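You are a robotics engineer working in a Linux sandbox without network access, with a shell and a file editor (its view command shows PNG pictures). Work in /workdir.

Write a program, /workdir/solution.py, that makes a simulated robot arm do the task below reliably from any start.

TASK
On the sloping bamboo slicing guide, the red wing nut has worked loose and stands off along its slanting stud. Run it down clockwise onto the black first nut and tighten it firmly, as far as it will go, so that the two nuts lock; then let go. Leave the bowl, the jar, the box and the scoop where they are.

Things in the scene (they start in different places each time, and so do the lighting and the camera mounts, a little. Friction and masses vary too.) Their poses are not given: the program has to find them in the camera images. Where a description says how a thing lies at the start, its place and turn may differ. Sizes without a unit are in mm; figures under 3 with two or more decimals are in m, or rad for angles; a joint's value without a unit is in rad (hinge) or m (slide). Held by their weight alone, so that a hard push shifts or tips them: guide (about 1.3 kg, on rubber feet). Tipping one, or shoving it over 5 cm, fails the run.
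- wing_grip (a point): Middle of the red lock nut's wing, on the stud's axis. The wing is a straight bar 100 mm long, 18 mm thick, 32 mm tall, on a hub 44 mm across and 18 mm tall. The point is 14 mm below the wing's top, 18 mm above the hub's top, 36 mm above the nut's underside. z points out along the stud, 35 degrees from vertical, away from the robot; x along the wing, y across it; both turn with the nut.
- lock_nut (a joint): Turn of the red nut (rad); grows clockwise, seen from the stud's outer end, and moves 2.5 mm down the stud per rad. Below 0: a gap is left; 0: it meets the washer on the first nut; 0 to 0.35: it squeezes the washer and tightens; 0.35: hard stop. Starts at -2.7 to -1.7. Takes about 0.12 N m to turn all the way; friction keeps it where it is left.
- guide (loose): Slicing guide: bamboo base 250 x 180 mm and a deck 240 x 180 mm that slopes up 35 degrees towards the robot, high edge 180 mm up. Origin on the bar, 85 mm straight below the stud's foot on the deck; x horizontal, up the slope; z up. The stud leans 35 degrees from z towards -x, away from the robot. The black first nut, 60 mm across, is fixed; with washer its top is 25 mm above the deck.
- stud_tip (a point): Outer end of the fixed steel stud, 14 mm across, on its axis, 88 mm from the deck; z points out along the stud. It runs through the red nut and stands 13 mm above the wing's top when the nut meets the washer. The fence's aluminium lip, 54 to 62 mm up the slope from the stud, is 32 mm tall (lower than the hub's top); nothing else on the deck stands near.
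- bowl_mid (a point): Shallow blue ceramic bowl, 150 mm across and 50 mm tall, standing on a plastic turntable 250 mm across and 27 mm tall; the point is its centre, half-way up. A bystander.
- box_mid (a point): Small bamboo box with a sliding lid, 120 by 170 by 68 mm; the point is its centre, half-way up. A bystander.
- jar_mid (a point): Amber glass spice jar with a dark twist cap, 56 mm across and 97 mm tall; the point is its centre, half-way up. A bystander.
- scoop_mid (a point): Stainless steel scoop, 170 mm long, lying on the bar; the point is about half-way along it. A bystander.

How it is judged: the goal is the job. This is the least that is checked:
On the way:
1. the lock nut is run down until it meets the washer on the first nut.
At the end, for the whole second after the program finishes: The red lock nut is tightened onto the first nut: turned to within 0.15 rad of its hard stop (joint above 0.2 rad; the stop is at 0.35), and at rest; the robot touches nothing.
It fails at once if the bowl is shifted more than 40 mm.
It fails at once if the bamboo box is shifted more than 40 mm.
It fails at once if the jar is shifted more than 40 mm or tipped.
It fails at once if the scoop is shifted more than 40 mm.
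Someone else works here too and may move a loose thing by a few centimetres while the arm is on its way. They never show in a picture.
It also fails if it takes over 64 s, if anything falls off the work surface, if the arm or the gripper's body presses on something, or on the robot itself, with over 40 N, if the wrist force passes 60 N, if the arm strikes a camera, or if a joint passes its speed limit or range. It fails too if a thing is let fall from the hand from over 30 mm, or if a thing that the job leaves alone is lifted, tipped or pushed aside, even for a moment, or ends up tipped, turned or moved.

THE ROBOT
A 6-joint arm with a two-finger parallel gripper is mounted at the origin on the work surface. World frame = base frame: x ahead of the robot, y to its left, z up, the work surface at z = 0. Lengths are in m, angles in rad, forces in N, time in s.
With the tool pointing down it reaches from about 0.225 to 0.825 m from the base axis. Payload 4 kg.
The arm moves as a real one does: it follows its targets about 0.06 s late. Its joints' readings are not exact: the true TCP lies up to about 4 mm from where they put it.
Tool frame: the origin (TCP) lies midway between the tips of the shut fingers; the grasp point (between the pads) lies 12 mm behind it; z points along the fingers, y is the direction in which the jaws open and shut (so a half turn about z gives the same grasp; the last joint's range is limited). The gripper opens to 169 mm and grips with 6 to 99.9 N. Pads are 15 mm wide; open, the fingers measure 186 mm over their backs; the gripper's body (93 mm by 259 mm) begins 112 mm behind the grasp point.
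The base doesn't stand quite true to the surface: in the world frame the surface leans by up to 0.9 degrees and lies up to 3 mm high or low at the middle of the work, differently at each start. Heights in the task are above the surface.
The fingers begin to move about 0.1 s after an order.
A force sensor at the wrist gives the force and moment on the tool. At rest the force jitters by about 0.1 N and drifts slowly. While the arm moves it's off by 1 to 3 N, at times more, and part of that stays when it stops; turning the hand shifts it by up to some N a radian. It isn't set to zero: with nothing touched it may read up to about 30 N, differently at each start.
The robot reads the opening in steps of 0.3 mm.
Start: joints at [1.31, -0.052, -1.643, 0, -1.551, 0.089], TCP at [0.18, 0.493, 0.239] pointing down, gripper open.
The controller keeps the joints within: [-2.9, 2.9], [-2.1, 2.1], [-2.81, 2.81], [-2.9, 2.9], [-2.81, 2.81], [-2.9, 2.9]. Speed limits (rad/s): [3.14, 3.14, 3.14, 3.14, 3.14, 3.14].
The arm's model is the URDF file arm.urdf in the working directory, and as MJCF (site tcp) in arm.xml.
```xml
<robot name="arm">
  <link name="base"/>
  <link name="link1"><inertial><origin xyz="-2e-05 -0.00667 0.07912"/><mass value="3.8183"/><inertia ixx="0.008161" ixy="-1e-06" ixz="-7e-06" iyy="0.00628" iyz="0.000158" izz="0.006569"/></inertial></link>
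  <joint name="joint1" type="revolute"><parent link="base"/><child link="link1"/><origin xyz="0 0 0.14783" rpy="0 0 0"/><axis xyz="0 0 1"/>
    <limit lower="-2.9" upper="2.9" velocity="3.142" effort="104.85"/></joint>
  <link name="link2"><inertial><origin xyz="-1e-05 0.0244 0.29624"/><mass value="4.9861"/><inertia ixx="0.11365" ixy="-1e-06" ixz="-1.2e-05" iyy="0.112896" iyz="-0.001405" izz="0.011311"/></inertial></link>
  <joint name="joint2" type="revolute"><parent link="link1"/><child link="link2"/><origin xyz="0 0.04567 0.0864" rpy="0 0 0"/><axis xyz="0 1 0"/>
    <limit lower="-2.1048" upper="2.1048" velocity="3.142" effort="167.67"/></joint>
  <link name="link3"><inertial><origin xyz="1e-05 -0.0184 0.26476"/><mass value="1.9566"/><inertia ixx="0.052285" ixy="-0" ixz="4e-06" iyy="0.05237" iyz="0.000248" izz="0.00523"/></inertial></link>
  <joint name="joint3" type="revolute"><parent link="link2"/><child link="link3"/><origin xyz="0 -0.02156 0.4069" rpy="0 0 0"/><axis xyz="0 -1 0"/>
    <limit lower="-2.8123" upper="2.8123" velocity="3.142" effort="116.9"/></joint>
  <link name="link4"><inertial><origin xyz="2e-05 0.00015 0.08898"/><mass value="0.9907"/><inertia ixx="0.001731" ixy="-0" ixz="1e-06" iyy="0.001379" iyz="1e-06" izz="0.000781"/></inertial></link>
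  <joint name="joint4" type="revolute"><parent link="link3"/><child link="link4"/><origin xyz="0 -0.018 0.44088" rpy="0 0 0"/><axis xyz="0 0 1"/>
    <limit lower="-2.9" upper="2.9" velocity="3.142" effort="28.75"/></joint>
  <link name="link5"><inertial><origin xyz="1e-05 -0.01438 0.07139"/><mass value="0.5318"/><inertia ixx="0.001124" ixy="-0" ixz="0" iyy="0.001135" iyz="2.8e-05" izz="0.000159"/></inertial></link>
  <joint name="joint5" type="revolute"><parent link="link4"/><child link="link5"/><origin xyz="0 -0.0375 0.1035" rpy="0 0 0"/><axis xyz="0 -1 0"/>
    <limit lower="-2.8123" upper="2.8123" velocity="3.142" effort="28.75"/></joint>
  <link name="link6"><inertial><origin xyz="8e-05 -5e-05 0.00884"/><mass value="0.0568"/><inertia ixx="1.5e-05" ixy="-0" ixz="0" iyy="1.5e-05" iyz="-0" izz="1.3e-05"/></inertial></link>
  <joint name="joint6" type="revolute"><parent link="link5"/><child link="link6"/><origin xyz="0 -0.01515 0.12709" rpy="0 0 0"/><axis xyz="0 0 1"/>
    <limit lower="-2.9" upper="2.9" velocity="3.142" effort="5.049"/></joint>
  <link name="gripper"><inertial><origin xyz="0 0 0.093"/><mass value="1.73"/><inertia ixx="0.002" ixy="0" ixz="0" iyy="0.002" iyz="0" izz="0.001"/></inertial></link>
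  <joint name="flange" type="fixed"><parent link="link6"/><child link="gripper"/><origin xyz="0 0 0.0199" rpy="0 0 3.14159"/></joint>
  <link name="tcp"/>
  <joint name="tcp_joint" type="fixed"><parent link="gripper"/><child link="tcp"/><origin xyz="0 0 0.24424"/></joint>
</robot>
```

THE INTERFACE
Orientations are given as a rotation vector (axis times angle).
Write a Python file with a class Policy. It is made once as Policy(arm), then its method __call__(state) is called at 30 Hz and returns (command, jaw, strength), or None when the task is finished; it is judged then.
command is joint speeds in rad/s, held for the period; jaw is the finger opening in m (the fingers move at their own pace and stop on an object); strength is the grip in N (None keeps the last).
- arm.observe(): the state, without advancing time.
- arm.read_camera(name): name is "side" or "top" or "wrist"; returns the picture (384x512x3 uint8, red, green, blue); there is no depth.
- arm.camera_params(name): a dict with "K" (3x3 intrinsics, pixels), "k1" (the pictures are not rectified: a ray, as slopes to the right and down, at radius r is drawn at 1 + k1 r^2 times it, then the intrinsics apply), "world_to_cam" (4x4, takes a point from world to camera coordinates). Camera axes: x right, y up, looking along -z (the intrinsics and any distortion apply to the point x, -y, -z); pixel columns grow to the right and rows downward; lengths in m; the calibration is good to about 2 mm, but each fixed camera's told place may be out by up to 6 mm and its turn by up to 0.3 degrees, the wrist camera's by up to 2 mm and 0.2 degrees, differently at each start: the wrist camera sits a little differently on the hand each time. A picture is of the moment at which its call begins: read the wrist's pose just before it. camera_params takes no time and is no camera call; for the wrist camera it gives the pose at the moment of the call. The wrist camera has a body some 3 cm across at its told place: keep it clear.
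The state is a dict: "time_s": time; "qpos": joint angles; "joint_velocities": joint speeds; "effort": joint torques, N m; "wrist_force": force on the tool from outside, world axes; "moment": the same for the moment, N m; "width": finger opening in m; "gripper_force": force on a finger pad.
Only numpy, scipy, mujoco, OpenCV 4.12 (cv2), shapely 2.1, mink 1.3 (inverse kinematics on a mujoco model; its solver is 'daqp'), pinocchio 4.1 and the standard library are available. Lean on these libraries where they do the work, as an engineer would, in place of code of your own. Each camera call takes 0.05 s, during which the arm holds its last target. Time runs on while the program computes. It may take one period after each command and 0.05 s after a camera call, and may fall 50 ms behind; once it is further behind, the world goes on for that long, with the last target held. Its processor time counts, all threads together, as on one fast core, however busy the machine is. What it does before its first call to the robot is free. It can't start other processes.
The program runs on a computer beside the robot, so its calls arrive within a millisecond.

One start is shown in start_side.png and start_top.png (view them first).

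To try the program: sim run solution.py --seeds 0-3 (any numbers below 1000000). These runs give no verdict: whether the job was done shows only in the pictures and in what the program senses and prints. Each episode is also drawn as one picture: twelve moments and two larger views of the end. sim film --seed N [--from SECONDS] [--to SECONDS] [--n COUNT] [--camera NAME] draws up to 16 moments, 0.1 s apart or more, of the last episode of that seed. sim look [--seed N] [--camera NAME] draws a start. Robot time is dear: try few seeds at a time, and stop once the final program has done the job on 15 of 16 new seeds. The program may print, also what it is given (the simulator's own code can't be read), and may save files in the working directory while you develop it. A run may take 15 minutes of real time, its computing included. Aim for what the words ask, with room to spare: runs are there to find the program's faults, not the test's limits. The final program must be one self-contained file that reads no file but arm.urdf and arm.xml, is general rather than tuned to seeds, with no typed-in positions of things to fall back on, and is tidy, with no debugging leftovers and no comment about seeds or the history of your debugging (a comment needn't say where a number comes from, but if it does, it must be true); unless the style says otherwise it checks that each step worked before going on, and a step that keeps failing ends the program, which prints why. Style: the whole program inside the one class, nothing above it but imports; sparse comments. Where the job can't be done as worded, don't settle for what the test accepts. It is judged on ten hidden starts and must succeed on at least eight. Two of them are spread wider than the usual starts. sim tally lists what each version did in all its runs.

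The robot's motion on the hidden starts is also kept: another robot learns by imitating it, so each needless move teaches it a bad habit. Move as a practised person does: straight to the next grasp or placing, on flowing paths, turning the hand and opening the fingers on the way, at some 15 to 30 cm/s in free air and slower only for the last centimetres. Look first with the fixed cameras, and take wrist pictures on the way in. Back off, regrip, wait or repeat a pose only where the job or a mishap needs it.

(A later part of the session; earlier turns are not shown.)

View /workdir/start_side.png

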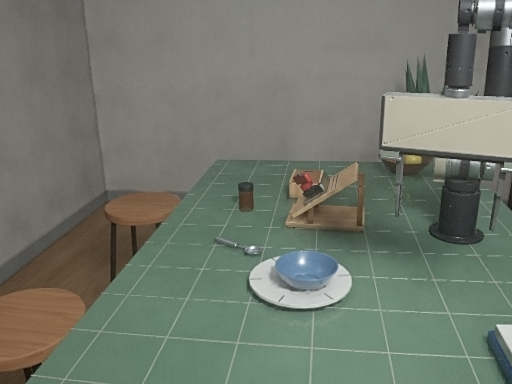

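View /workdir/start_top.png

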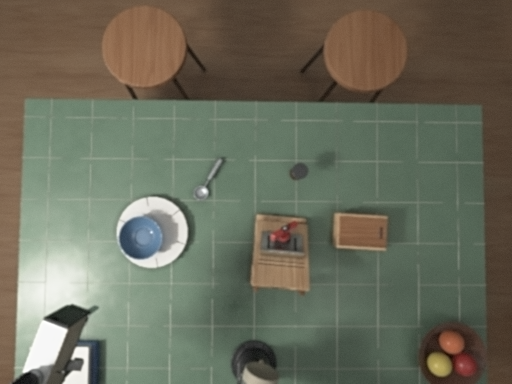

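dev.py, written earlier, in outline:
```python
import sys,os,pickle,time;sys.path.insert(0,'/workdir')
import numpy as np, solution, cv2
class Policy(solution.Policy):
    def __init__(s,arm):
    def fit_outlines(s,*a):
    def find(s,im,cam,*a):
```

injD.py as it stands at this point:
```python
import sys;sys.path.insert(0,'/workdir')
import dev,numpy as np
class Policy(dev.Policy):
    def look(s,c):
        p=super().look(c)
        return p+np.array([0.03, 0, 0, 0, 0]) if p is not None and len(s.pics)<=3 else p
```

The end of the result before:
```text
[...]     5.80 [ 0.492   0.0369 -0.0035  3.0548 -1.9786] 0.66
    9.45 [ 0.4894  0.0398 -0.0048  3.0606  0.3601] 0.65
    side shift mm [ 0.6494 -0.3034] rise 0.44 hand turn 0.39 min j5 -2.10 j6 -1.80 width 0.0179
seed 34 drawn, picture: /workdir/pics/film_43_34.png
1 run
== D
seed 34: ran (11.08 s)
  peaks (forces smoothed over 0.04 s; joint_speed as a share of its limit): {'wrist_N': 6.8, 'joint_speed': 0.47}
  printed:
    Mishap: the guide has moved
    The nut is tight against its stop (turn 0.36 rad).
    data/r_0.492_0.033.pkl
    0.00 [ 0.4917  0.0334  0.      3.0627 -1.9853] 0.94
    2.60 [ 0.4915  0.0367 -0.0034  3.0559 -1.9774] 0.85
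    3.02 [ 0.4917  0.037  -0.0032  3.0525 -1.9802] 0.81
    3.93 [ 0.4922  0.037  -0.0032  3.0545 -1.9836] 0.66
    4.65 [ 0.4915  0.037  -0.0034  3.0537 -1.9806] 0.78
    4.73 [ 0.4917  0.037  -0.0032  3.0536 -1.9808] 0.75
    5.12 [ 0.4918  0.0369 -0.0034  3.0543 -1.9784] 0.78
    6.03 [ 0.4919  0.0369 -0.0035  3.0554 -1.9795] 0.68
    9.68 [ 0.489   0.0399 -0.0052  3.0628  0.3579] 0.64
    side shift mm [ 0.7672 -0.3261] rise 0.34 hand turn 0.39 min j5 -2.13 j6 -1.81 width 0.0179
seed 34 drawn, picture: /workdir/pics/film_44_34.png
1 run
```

```bash
cd /workdir; sed 's/\[0.03, 0, 0, 0, 0\]/[-0.035,0,0,0,0]/' injD.py > injE.py; cat > injF.py <<'E'
import sys;sys.path.insert(0,'/workdir')
import dev
class Policy(dev.Policy):
    BEND_LIMIT=2.02
E
sim run injE.py --seeds 34; sim run injF.py --seeds 110; python - <<'E'
import pickle,numpy as np,solution
P=solution.Policy(None)
log,p=pickle.load(open('data/r_0.548_-0.089.pkl','rb'));X=np.array([P.hand(l['qpos'])[0] for l in log]);t=np.array([l['time_s'] for l in log])
v=np.linalg.norm(X[2:]-X[:-2],axis=1)/(t[2:]-t[:-2])
print(' '.join('%.1f:%s%d/%.1f'%(t[i+1],log[i+1]['phase'][:1],v[i]*100,log[i+1]['joint_velocities'][5]) for i in range(0,len(v),3)))
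log,p=pickle.load(open('data/r_0.648_-0.053.pkl','rb'));l=[l for l in log if l['phase']=='tighten'][0];print('lean',np.degrees(np.arccos(-P.hand(l['qpos'])[1][:,2]@P.grasp(p[2][3])[1])))
E
```

```text
seed 34: ran (10.5 s)
  peaks (forces smoothed over 0.04 s; joint_speed as a share of its limit): {'wrist_N': 21.52, 'joint_speed': 0.47}
  printed:
    Mishap: a finger touched something on the way in
    The nut is tight against its stop (turn 0.36 rad).
    data/r_0.492_0.033.pkl
    0.00 [ 0.4917  0.0334  0.      3.0627 -1.9853] 0.94
    2.47 [ 0.492   0.0364 -0.003   3.0567 -1.9772] 0.62
    2.88 [ 0.4919  0.0367 -0.0035  3.0564 -1.9735] 0.68
    3.80 [ 0.4918  0.0365 -0.0034  3.0539 -1.9625] 0.76
    3.98 [ 0.492   0.0366 -0.0032  3.0539 -1.9655] 0.76
    4.53 [ 0.4918  0.0368 -0.0036  3.0544 -1.9719] 0.82
    5.45 [ 0.492   0.0368 -0.0035  3.0548 -1.9736] 0.64
    9.10 [ 0.4893  0.0398 -0.0051  3.0614  0.3583] 0.64
    side shift mm [ 0.7088 -0.3252] rise 0.36 hand turn 0.39 min j5 -2.13 j6 -1.80 width 0.0179
seed 34 drawn, picture: /workdir/pics/film_45_34.png
1 run
seed 110: ran (9.68 s)
  peaks (forces smoothed over 0.04 s; joint_speed as a share of its limit): {'wrist_N': 7.96, 'joint_speed': 0.48}
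  printed:
    The nut is tight against its stop (turn 0.35 rad).
    data/r_0.648_-0.053.pkl
    0.00 [ 0.6475 -0.0526  0.      2.8531 -2.0838] 0.92
    3.13 [ 0.6568 -0.053  -0.0018  2.842  -2.0768] 0.76
    3.55 [ 0.6569 -0.0531 -0.0024  2.8429 -2.0774] 0.86
    4.47 [ 0.6567 -0.0531 -0.003   2.8433 -2.0716] 0.80
    8.28 [ 0.6562 -0.0497 -0.0022  2.8503  0.3537] 0.62
    side shift mm [ 0.0491 -0.0592] rise 0.41 hand turn 0.41 min j5 -2.02 j6 -1.83 width 0.0198
seed 110 drawn, picture: /workdir/pics/film_46_110.png
1 run
0.1:a0/0.0 0.2:a5/-0.0 0.3:a13/-0.0 0.4:a19/-0.1 0.5:a24/-0.3 0.6:a27/-0.6 0.7:a27/-0.7 0.8:a27/-0.9 0.9:a27/-1.0 1.0:a27/-1.2 1.1:a27/-1.3 1.2:a27/-1.4 1.3:a27/-1.5 1.4:a27/-1.5 1.5:a27/-1.6 1.6:a27/-1.6 1.7:a27/-1.6 1.8:a27/-1.6 1.9:a27/-1.6 2.0:a27/-1.5 2.1:a27/-1.4 2.2:a28/-1.4 2.3:a27/-1.3 2.4:a26/-1.1 2.5:a24/-0.9 2.6:a20/-0.7 2.7:a19/-0.6 2.8:a17/-0.5 3.0:a8/-0.1 3.1:a15/-0.3 3.2:a15/-0.1 3.3:a12/-0.1 3.4:a6/-0.0 3.5:a10/-0.0 3.6:a10/-0.0 3.7:a7/0.0 3.8:a5/0.0 3.9:a5/0.0 4.0:a5/0.0 4.1:a4/0.0 4.2:c2/0.0 4.4:c0/-0.0 4.5:c0/-0.0 4.6:c0/-0.0 4.7:t0/-0.0 4.8:t0/0.5 4.9:t0/1.0 5.0:t0/1.4 5.1:t0/1.5 5.2:t0/1.5 5.3:t0/1.5 5.4:t0/1.5 5.5:t0/1.5 5.6:t0/1.5 5.7:t0/1.5 5.8:t0/1.5 5.9:t0/1.5 6.0:t0/1.5 6.1:t0/1.5 6.2:t0/1.5 6.3:t0/1.5 6.4:t0/1.5 6.5:t0/1.4 6.6:t0/1.0 6.7:t0/0.6 6.8:t0/0.4 6.9:t0/0.3 7.0:t0/0.2 7.1:t0/0.2 7.2:t0/0.2 7.3:l0/0.0 7.4:l0/0.0 7.5:l0/-0.0 7.6:l0/-0.0 7.7:l8/-0.0 7.8:l14/-0.0 7.9:l17/-0.0 8.0:l16/-0.0 8.1:l10/-0.0
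lean 8.057473491618994
```

```bash
cd /workdir; sed -n '1,70p;/# Arm/,$p' solution.py; awk 'length>120' solution.py
```

```bash
cd /workdir; sim run solution.py --seeds 5000-5015
```

```text
import itertools

import cv2
import mink
import mujoco
import numpy as np
import shapely
from scipy.interpolate import BPoly
from scipy.optimize import least_squares
from scipy.spatial.transform import Rotation


class Policy:
    """Grips the wing nut along its stud and runs it down to the stop in one turn of the wrist.

    A pose is the guide's x, y, z and yaw, then the nut's turn; at a turn of zero the wing lies along the slope.
    """

    DT = 1 / 30
    LAG = 0.054
    SLOPE = np.radians(35)
    PITCH = 0.0025
    STOP = 0.35
    ROLL_LIMIT = 2.86
    BEND_LIMIT = 2.14  # bent further, the wrist brings the gripper's body close to the forearm
    GATE = 0.04  # this far from the grasp the fingertips are still above the stud
    WIDE, NARROW = 0.13, 0.06
    RUN_GRIP, FIRM_GRIP = 18.0, 32.0
    STOP_RISE, JAM_RISE = 0.28, 0.5

    class Failure(Exception):
        """Ends the program."""

    class Mishap(Exception):
        """Calls for letting go and trying again."""

    def __init__(self, arm):
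        self.arm = arm
        self.model = mujoco.MjModel.from_xml_path("arm.xml")
        self.model.jnt_range[2, 1] = -0.25
        self.model.jnt_range[4, 0] = -self.BEND_LIMIT
        self.model.site("tcp").pos[2] -= 0.012  # steer the point between the pads
        self.data = mujoco.MjData(self.model)
        self.ik = mink.Configuration(self.model)
        self.ik_task = mink.FrameTask("tcp", "site", position_cost=100.0, orientation_cost=1.0)
        self.ik_limits = [mink.ConfigurationLimit(self.model, gain=0.04)]

        # The nut as its colour shows it: rounded at the edges, and a little slimmer than it is.
        ball = np.array([v / np.linalg.norm(v) for v in self.box(*[(-1, 0, 1)] * 3) if v.any()])
        wing = (self.box((-0.045, 0.045), (-0.004, 0.004), (0.0255, 0.046))[:, None] + 0.004 * ball).reshape(-1, 3)
        hub = np.array([[0.0217 * np.cos(a), 0.0217 * np.sin(a), z]
                        for a in np.arange(32) * np.pi / 16 for z in (0.001, 0.017)])
        deck = self.box((-0.075, 0.165), (-0.09, 0.09), (-0.012, 0.0))
        base = self.box((-0.08, 0.17), (-0.09, 0.09), (-0.082, -0.068))
        self.parts = {"nut": [wing, hub], "deck": [deck, Rotation.from_euler("y", self.SLOPE).apply(base)]}

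        self.jaw, self.grip = self.WIDE, self.RUN_GRIP
        self.offset = np.zeros(6)
        self.turn = -2.2
        self.state = self.target = self.pose = self.point = self.roll = self.zero = None
        self.steps = self.run()

    def __call__(self, state):
        self.state = state
        try:
            return next(self.steps, None)
        except self.Failure as why:
            print("Stopped:", why)
            return None

    # Arm

    def hand(self, q):
        self.data.qpos[:] = q
        mujoco.mj_kinematics(self.model, self.data)
        return self.data.site_xpos[0].copy(), self.data.site_xmat[0].reshape(3, 3).copy()

    def solve(self, point, rotation):
        """Joints that put the pads on the point; near full reach the hand leans a little to keep off the forearm."""
        self.ik_task.set_target(mink.SE3.from_rotation_and_translation(mink.SO3.from_matrix(rotation), point))
        for _ in range(6):
            step = mink.solve_ik(self.ik, [self.ik_task], 1.0, "daqp", damping=1e-3, limits=self.ik_limits)
            self.ik.integrate_inplace(step, 1.0)
        if np.linalg.norm(self.hand(self.ik.q)[0] - point) > 0.01:
            raise self.Failure("the nut is out of reach")
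        return self.ik.q.copy()

    def command(self, q):
        speed = (q + self.offset - self.target) / self.DT
        speed /= max(1.0, abs(speed).max() / 2.5)
        self.target = self.target + speed * self.DT
        return speed, self.jaw, self.grip

    def hold(self, point):
        """The command for the hand on the stud's line at this point, at the present roll."""
        q = self.solve(point, self.grasp(self.pose)[2])
        q[5] += self.roll
        return self.command(q)

    def track_offset(self):
        """Learns, in free air, the standing difference between the joints' targets and their readings."""
        error = self.target - self.state["qpos"] - self.LAG * self.state["joint_velocities"]
        self.offset += 0.06 * (np.clip(error, -0.008, 0.008) - self.offset)

    def wrench(self):
        return np.r_[self.state["wrist_force"], self.state["moment"]]

    def comply(self):
        """Gives way to side forces and keeps a light push down the stud, so the guide is not dragged or lifted."""
        axis = self.grasp(self.pose)[1]
        force = (self.wrench() - self.zero)[:3]
        if np.linalg.norm(force) > 25:
            raise self.Mishap("the hand is pressing on the guide")
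        push = force @ axis
        side = force - push * axis
        side *= max(0.0, 1 - 1.0 / max(np.linalg.norm(side), 1e-6))
        self.point = self.point + self.DT * (1.2e-3 * side + 2.5e-4 * (push - 2.0) * axis)

    # The job

    def run(self):
        self.target = self.state["qpos"].copy()
        self.ik.update(self.target)
        seen = next((p for p in (self.look("top") for _ in range(3)) if p is not None), None)
        if seen is None:
            raise self.Failure("the top camera does not show the wing nut")
        for _ in range(3):
            try:
                yield from self.approach(seen)
                yield from self.close()
                yield from self.tighten()
                felt_stop = True
            except self.Mishap as why:
                print("Mishap:", why)
                felt_stop = False
            yield from self.leave()
            seen = self.look("wrist")
            if seen is None:
                seen = np.r_[self.pose[:4], self.turn]
            self.turn = seen[4]
            if felt_stop and self.turn > self.STOP - 0.07:
                print(f"The nut is tight against its stop (turn {self.turn:.2f} rad).")
                return
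        raise self.Failure("the nut is not tight after three tries")

    def approach(self, seen):
        """One sweep onto the wing. The hand passes the gate once a close wrist picture confirms where it is going."""
        start, start_rotation = self.hand(self.ik.q)
        start_roll = self.target[5] - self.offset[5]
        self.pose, lead = seen.copy(), seen.copy()
        arc = min(1.0, np.linalg.norm(self.grasp(seen)[0] - start) / 0.3)
        left = total = self.path(start, arc)[1][-1]
        cruise = np.clip(0.45 * total, 0.1, 0.28)
        speed, looks, confirmed = 0.0, 0, False
        while left > 0:
            lead += 0.3 * (seen - lead)
            self.pose += 0.3 * (lead - self.pose)
            wanted = min(cruise, 0.045 + left, 0.005 + np.sqrt(0.4 * left))
            if not confirmed:
                wanted = min(wanted, 6 * max(left - self.GATE, 0))
            speed = np.clip(wanted, speed - 0.8 * self.DT, speed + 0.6 * self.DT)
            left = max(left - speed * self.DT, 0)

            path, distance = self.path(start, arc)
            self.point = np.array([np.interp(left * distance[-1] / total, distance, c) for c in path.T])
            share = self.ease((total - left) / max(total - self.GATE, 0.01))
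            swing = Rotation.from_matrix(self.grasp(self.pose)[2] @ start_rotation.T).as_rotvec()
            q = self.solve(self.point, Rotation.from_rotvec(share * swing).as_matrix() @ start_rotation)
            # If the last joint runs out of range, the wing is gripped a little askew.
            q[5] = start_roll + share * (max(q[5] + self.pose[4], -self.ROLL_LIMIT) - start_roll)
            self.roll = q[5] - self.ik.q[5]
            self.track_offset()
            yield self.command(q)

            if confirmed:
                if np.linalg.norm((self.wrench() - self.zero)[:3]) > 10:
                    self.point = self.point + 0.015 * self.grasp(self.pose)[1]
                    raise self.Mishap("a finger touched something on the way in")
            elif left < (0.06 if looks else 0.11) and self.apart(self.pose, seen) < 0.003:
                looks += 1
                if looks > 10:
                    raise self.Failure("the wrist camera does not give a steady view of the nut")
                self.zero = self.wrench()
                self.jaw = self.NARROW
                found = self.look("wrist")
                if found is not None:
                    confirmed = looks > 1 and self.apart(found, seen) < 0.006
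                    seen, self.turn = found, found[4]

    def path(self, start, arc):
        """Points from the grasp back to the start, leaving along the stud and arching over the deck; their distances."""
        point, axis, _ = self.grasp(self.pose)
        above = point + 0.05 * axis + [0, 0, 0.15 * arc * arc]
        run_in = 0.02 * (1 + arc) * axis
        knots = np.array([point, point + run_in, point + 2 * run_in, above, (above + start) / 2, start])
        path = BPoly(knots[:, None], [0, 1])(np.linspace(0, 1, 200))
        return path, np.r_[0, np.cumsum(np.linalg.norm(np.diff(path, axis=0), axis=1))]

    def close(self):
        found = self.look("wrist")
        if found is not None and self.apart(found, self.pose) > 0.008:
            raise self.Mishap("the guide has moved")
        self.jaw, self.grip = 0.0, self.RUN_GRIP
        readings = []
        for _ in range(3):
            yield self.hold(self.point)
            readings.append(self.wrench())
        self.zero = np.mean(readings, axis=0)
        held = 0
        for _ in range(40):
            yield self.hold(self.point)
            if self.state["gripper_force"] > 1:
                self.comply()
            held = held + 1 if self.state["gripper_force"] > 0.7 * self.RUN_GRIP else 0
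            if held == 2:
                break
        if not (held and 0.013 < self.state["width"] < 0.034):
            raise self.Mishap("the fingers did not close on the wing")

    def tighten(self):
        """Turns, following the thread down, until the torque climbs at the hard stop.

        The sensor's zero wanders as the hand rolls, so only the rise over the last bit of the turn counts.
        """
        axis = self.grasp(self.pose)[1]
        first_skew = max(self.roll - self.pose[4], 0)
        speed, rolls, torques = 0.0, [], []
        while True:
            skew = np.clip((self.state["width"] - 0.018) / 0.012, 0, first_skew)
            self.turn = self.roll - skew - self.LAG * speed
            rolls.append(self.roll)
            torques.append(self.state["moment"] @ axis)
            running = np.interp(self.roll - 0.08, rolls, torques)
            if torques[-1] - running > self.STOP_RISE and self.turn > self.STOP - 0.1:
                break
            if torques[-1] - running > self.JAM_RISE:
                raise self.Mishap("the nut jams short of its stop")
            if self.state["width"] < 0.012 or self.turn > self.STOP + 0.35:
                raise self.Mishap("the wing has slipped in the fingers")
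            if self.turn > -0.1:
                self.grip = self.FIRM_GRIP
            speed = min(speed + 5 * self.DT, 1.5, 0.2 + 4 * max(self.STOP - 0.02 - self.roll + skew, 0))
            self.roll += speed * self.DT
            self.point = self.point - axis * self.PITCH * speed * self.DT
            self.comply()
            yield self.hold(self.point)
        for _ in range(3):
            yield self.hold(self.point)
        if self.state["moment"] @ axis - running < self.STOP_RISE:
            raise self.Mishap("the nut is not firm against its stop")

    def leave(self):
        axis = self.grasp(self.pose)[1]
        self.jaw = self.NARROW
        for _ in range(30):
            if self.state["width"] > 0.036:
                break
            yield self.hold(self.point)
        else:
            raise self.Failure("the fingers do not open")
        for s in self.ease(np.arange(1, 21) / 18):
            yield self.hold(self.point + 0.05 * s * axis + [0, 0, 0.02 * s * s])
        """Points from the grasp back to the start, leaving along the stud and arching over the deck; their distances."""
```

```text
seed 5000: ran (9.28 s)
  peaks (forces smoothed over 0.04 s; joint_speed as a share of its limit): {'wrist_N': 6.14, 'joint_speed': 0.47}
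  printed:
    The nut is tight against its stop (turn 0.36 rad).
seed 5001: ran (8.92 s)
  peaks (forces smoothed over 0.04 s; joint_speed as a share of its limit): {'wrist_N': 5.05, 'joint_speed': 0.5}
  printed:
    The nut is tight against its stop (turn 0.36 rad).
seed 5002: ran (8.82 s)
  peaks (forces smoothed over 0.04 s; joint_speed as a share of its limit): {'wrist_N': 4.96, 'joint_speed': 0.47}
  printed:
    The nut is tight against its stop (turn 0.36 rad).
seed 5003: ran (9.22 s)
  peaks (forces smoothed over 0.04 s; joint_speed as a share of its limit): {'wrist_N': 7.29, 'joint_speed': 0.47}
  printed:
    The nut is tight against its stop (turn 0.37 rad).
seed 5004: ran (8.75 s)
  peaks (forces smoothed over 0.04 s; joint_speed as a share of its limit): {'wrist_N': 5.43, 'joint_speed': 0.47}
  printed:
    The nut is tight against its stop (turn 0.36 rad).
seed 5005: ran (9.02 s)
  peaks (forces smoothed over 0.04 s; joint_speed as a share of its limit): {'wrist_N': 6.91, 'joint_speed': 0.47}
  printed:
    The nut is tight against its stop (turn 0.36 rad).
seed 5006: ran (8.68 s)
  peaks (forces smoothed over 0.04 s; joint_speed as a share of its limit): {'wrist_N': 6.85, 'joint_speed': 0.6}
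  printed:
    The nut is tight against its stop (turn 0.35 rad).
seed 5007: ran (9.52 s)
  peaks (forces smoothed over 0.04 s; joint_speed as a share of its limit): {'wrist_N': 5.76, 'joint_speed': 0.48}
  printed:
    The nut is tight against its stop (turn 0.37 rad).
seed 5008: ran (8.78 s)
  peaks (forces smoothed over 0.04 s; joint_speed as a share of its limit): {'wrist_N': 5.67, 'joint_speed': 0.47}
  printed:
    The nut is tight against its stop (turn 0.37 rad).
seed 5009: ran (8.78 s)
  peaks (forces smoothed over 0.04 s; joint_speed as a share of its limit): {'wrist_N': 6.08, 'joint_speed': 0.47}
  printed:
    The nut is tight against its stop (turn 0.39 rad).
seed 5010: ran (9.92 s)
  peaks (forces smoothed over 0.04 s; joint_speed as a share of its limit): {'wrist_N': 6.2, 'joint_speed': 0.47}
  printed:
    The nut is tight against its stop (turn 0.38 rad).
seed 5011: ran (8.82 s)
  peaks (forces smoothed over 0.04 s; joint_speed as a share of its limit): {'wrist_N': 5.19, 'joint_speed': 0.47}
  printed:
    The nut is tight against its stop (turn 0.37 rad).
seed 5012: ran (9.75 s)
  peaks (forces smoothed over 0.04 s; joint_speed as a share of its limit): {'wrist_N': 5.9, 'joint_speed': 0.47}
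  printed:
    The nut is tight against its stop (turn 0.36 rad).
seed 5013: ran (9.32 s)
  peaks (forces smoothed over 0.04 s; joint_speed as a share of its limit): {'wrist_N': 8.08, 'joint_speed': 0.49}
  printed:
    The nut is tight against its stop (turn 0.36 rad).
seed 5014: ran (9.58 s)
  peaks (forces smoothed over 0.04 s; joint_speed as a share of its limit): {'wrist_N': 7.45, 'joint_speed': 0.48}
  printed:
    The nut is tight against its stop (turn 0.37 rad).
seed 5015: ran (9.42 s)
  peaks (forces smoothed over 0.04 s; joint_speed as a share of its limit): {'wrist_N': 5.61, 'joint_speed': 0.47}
  printed:
    The nut is tight against its stop (turn 0.35 rad).
seed 5000 drawn, picture: /workdir/pics/film_62_5000.png
seed 5001 drawn, picture: /workdir/pics/film_62_5001.png
seed 5002 drawn, picture: /workdir/pics/film_62_5002.png
seed 5003 drawn, picture: /workdir/pics/film_62_5003.png
seed 5004 drawn, picture: /workdir/pics/film_62_5004.png
seed 5005 drawn, picture: /workdir/pics/film_62_5005.png
seed 5006 drawn, picture: /workdir/pics/film_62_5006.png
seed 5007 drawn, picture: /workdir/pics/film_62_5007.png
seed 5008 drawn, picture: /workdir/pics/film_62_5008.png
seed 5009 drawn, picture: /workdir/pics/film_62_5009.png
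seed 5010 drawn, picture: /workdir/pics/film_62_5010.png
seed 5011 drawn, picture: /workdir/pics/film_62_5011.png
seed 5012 drawn, picture: /workdir/pics/film_62_5012.png
seed 5013 drawn, picture: /workdir/pics/film_62_5013.png
seed 5014 drawn, picture: /workdir/pics/film_62_5014.png
seed 5015 drawn, picture: /workdir/pics/film_62_5015.png
16 run
```

```bash
cd /workdir; python - <<'E'
import cv2,numpy as np
r=[]
for s in range(5000,5016):
    im=cv2.imread('pics/film_62_%d.png'%s);r.append(np.vstack([im[775:1000,130:430],cv2.resize(im[790:1030,730:1050],(300,225))]))
cv2.imwrite('pics/z.png',np.vstack([np.hstack(r[i*6:i*6+6]+[r[0]*0]*(6-len(r[i*6:i*6+6]))) for i in range(3)]))
E
sim tally solution.py; mkdir -p scratch; mv c1.py c2.py k.py t.py v.py w.py vt*.py an.py dist.* fake.py shape.py inj*.py probe*.py dev.py data looks scratch/; ls
```

View /workdir/pics/z.png

View /workdir/pics/film_62_5010.png

```text
versions 1-1: 2 runs
version 2, probe.py: 18 runs, on seeds 2-19; peak wrist force 0 N, highest fall 0 mm, largest shift of a thing to be left alone 0 mm
version 3, probe2.py: 2 runs, on seeds 0-1; peak wrist force 56 N, highest fall 0 mm, largest shift of a thing to be left alone 0 mm
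version 4, dev.py: 2 runs, on seeds 0-1; peak wrist force 7 N, highest fall 0 mm, largest shift of a thing to be left alone 0 mm
version 5, dev.py: 4 runs, on seeds 0,110,194,196; peak wrist force 7 N, highest fall 0 mm, largest shift of a thing to be left alone 0 mm
version 6, dev.py: 12 runs, on seeds 20,30-37,110,196,218; peak wrist force 9 N, highest fall 0 mm, largest shift of a thing to be left alone 0 mm
version 7, injA.py: 1 runs, on seeds 34; peak wrist force 6 N, highest fall 0 mm, largest shift of a thing to be left alone 0 mm
version 8, injB.py: 1 runs, on seeds 34; peak wrist force 6 N, highest fall 0 mm, largest shift of a thing to be left alone 0 mm
version 9, injC.py: 1 runs, on seeds 34; peak wrist force 6 N, highest fall 0 mm, largest shift of a thing to be left alone 0 mm
version 10, injD.py: 1 runs, on seeds 34; peak wrist force 7 N, highest fall 0 mm, largest shift of a thing to be left alone 0 mm
version 11, injE.py: 1 runs, on seeds 34; peak wrist force 22 N, highest fall 0 mm, largest shift of a thing to be left alone 0 mm
version 12, injF.py: 1 runs, on seeds 110; peak wrist force 8 N, highest fall 0 mm, largest shift of a thing to be left alone 0 mm
version 13, solution.py as it stands: 16 runs, on seeds 5000-5015; peak wrist force 8 N, highest fall 0 mm, largest shift of a thing to be left alone 0 mm
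arm.urdf
arm.xml
pics
scratch
solution.py
start_side.png
start_top.png
```

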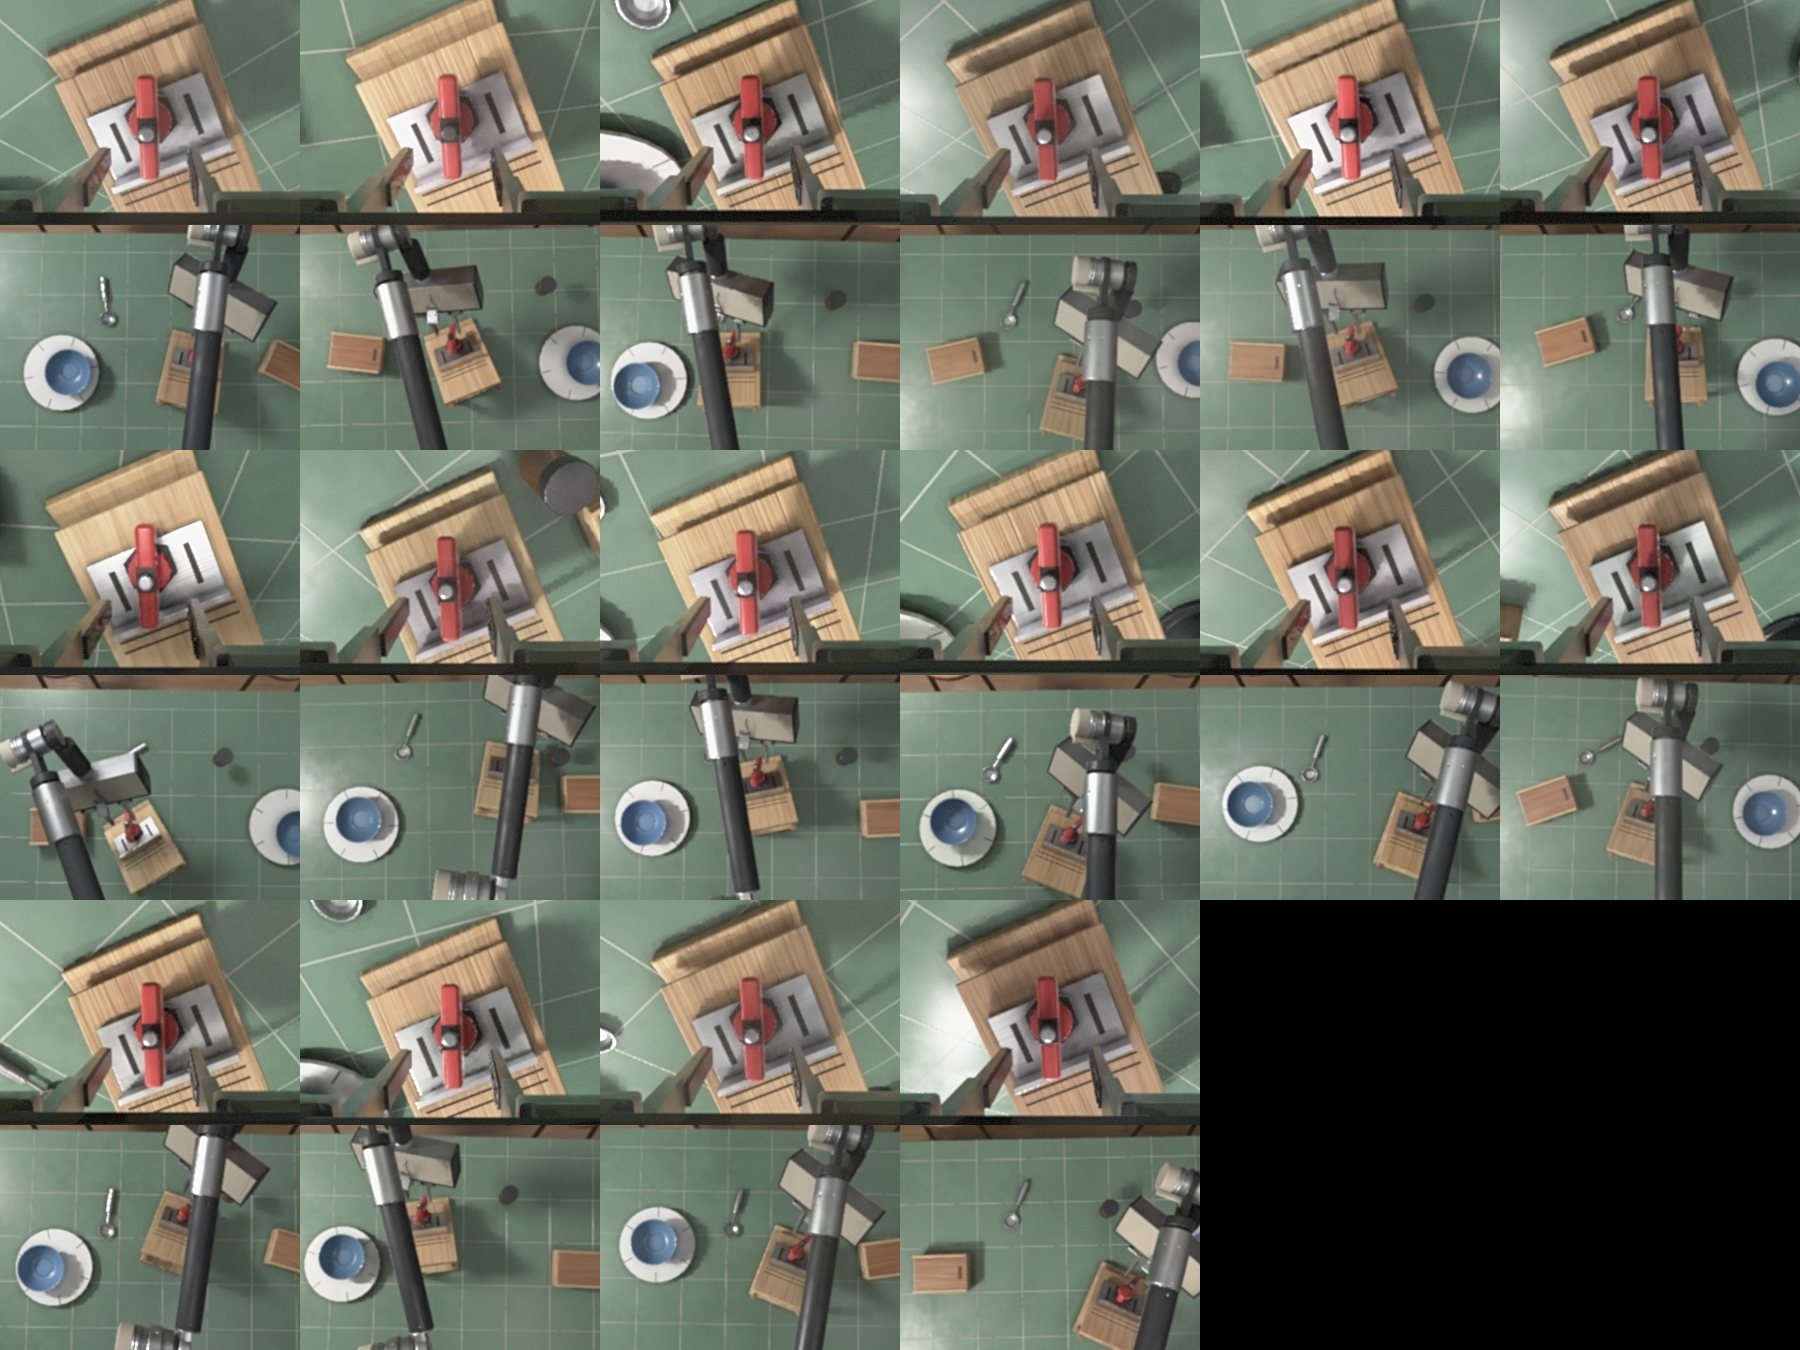

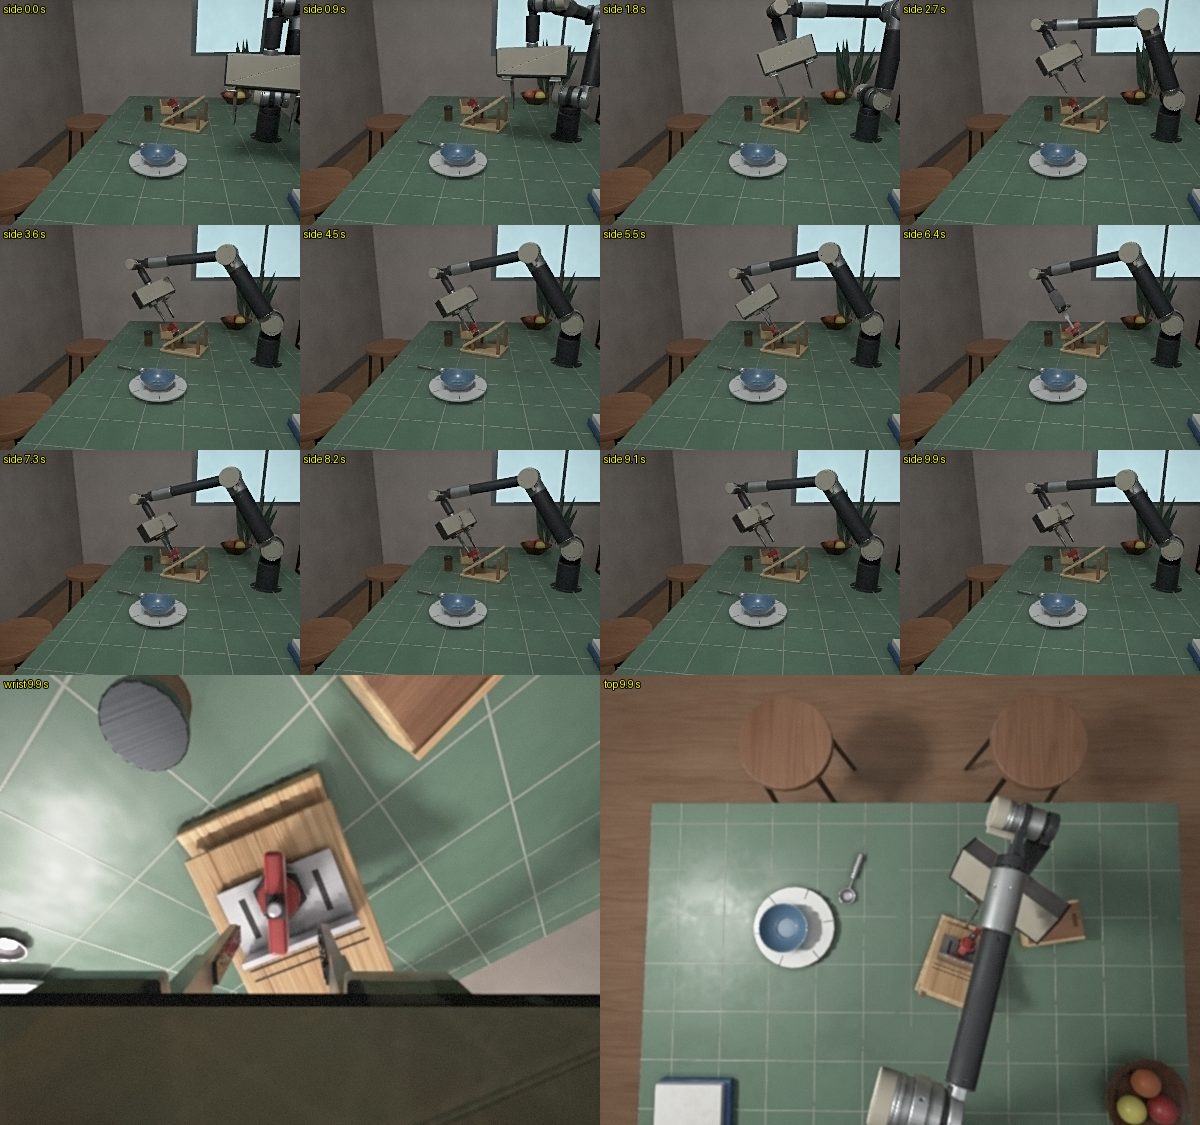

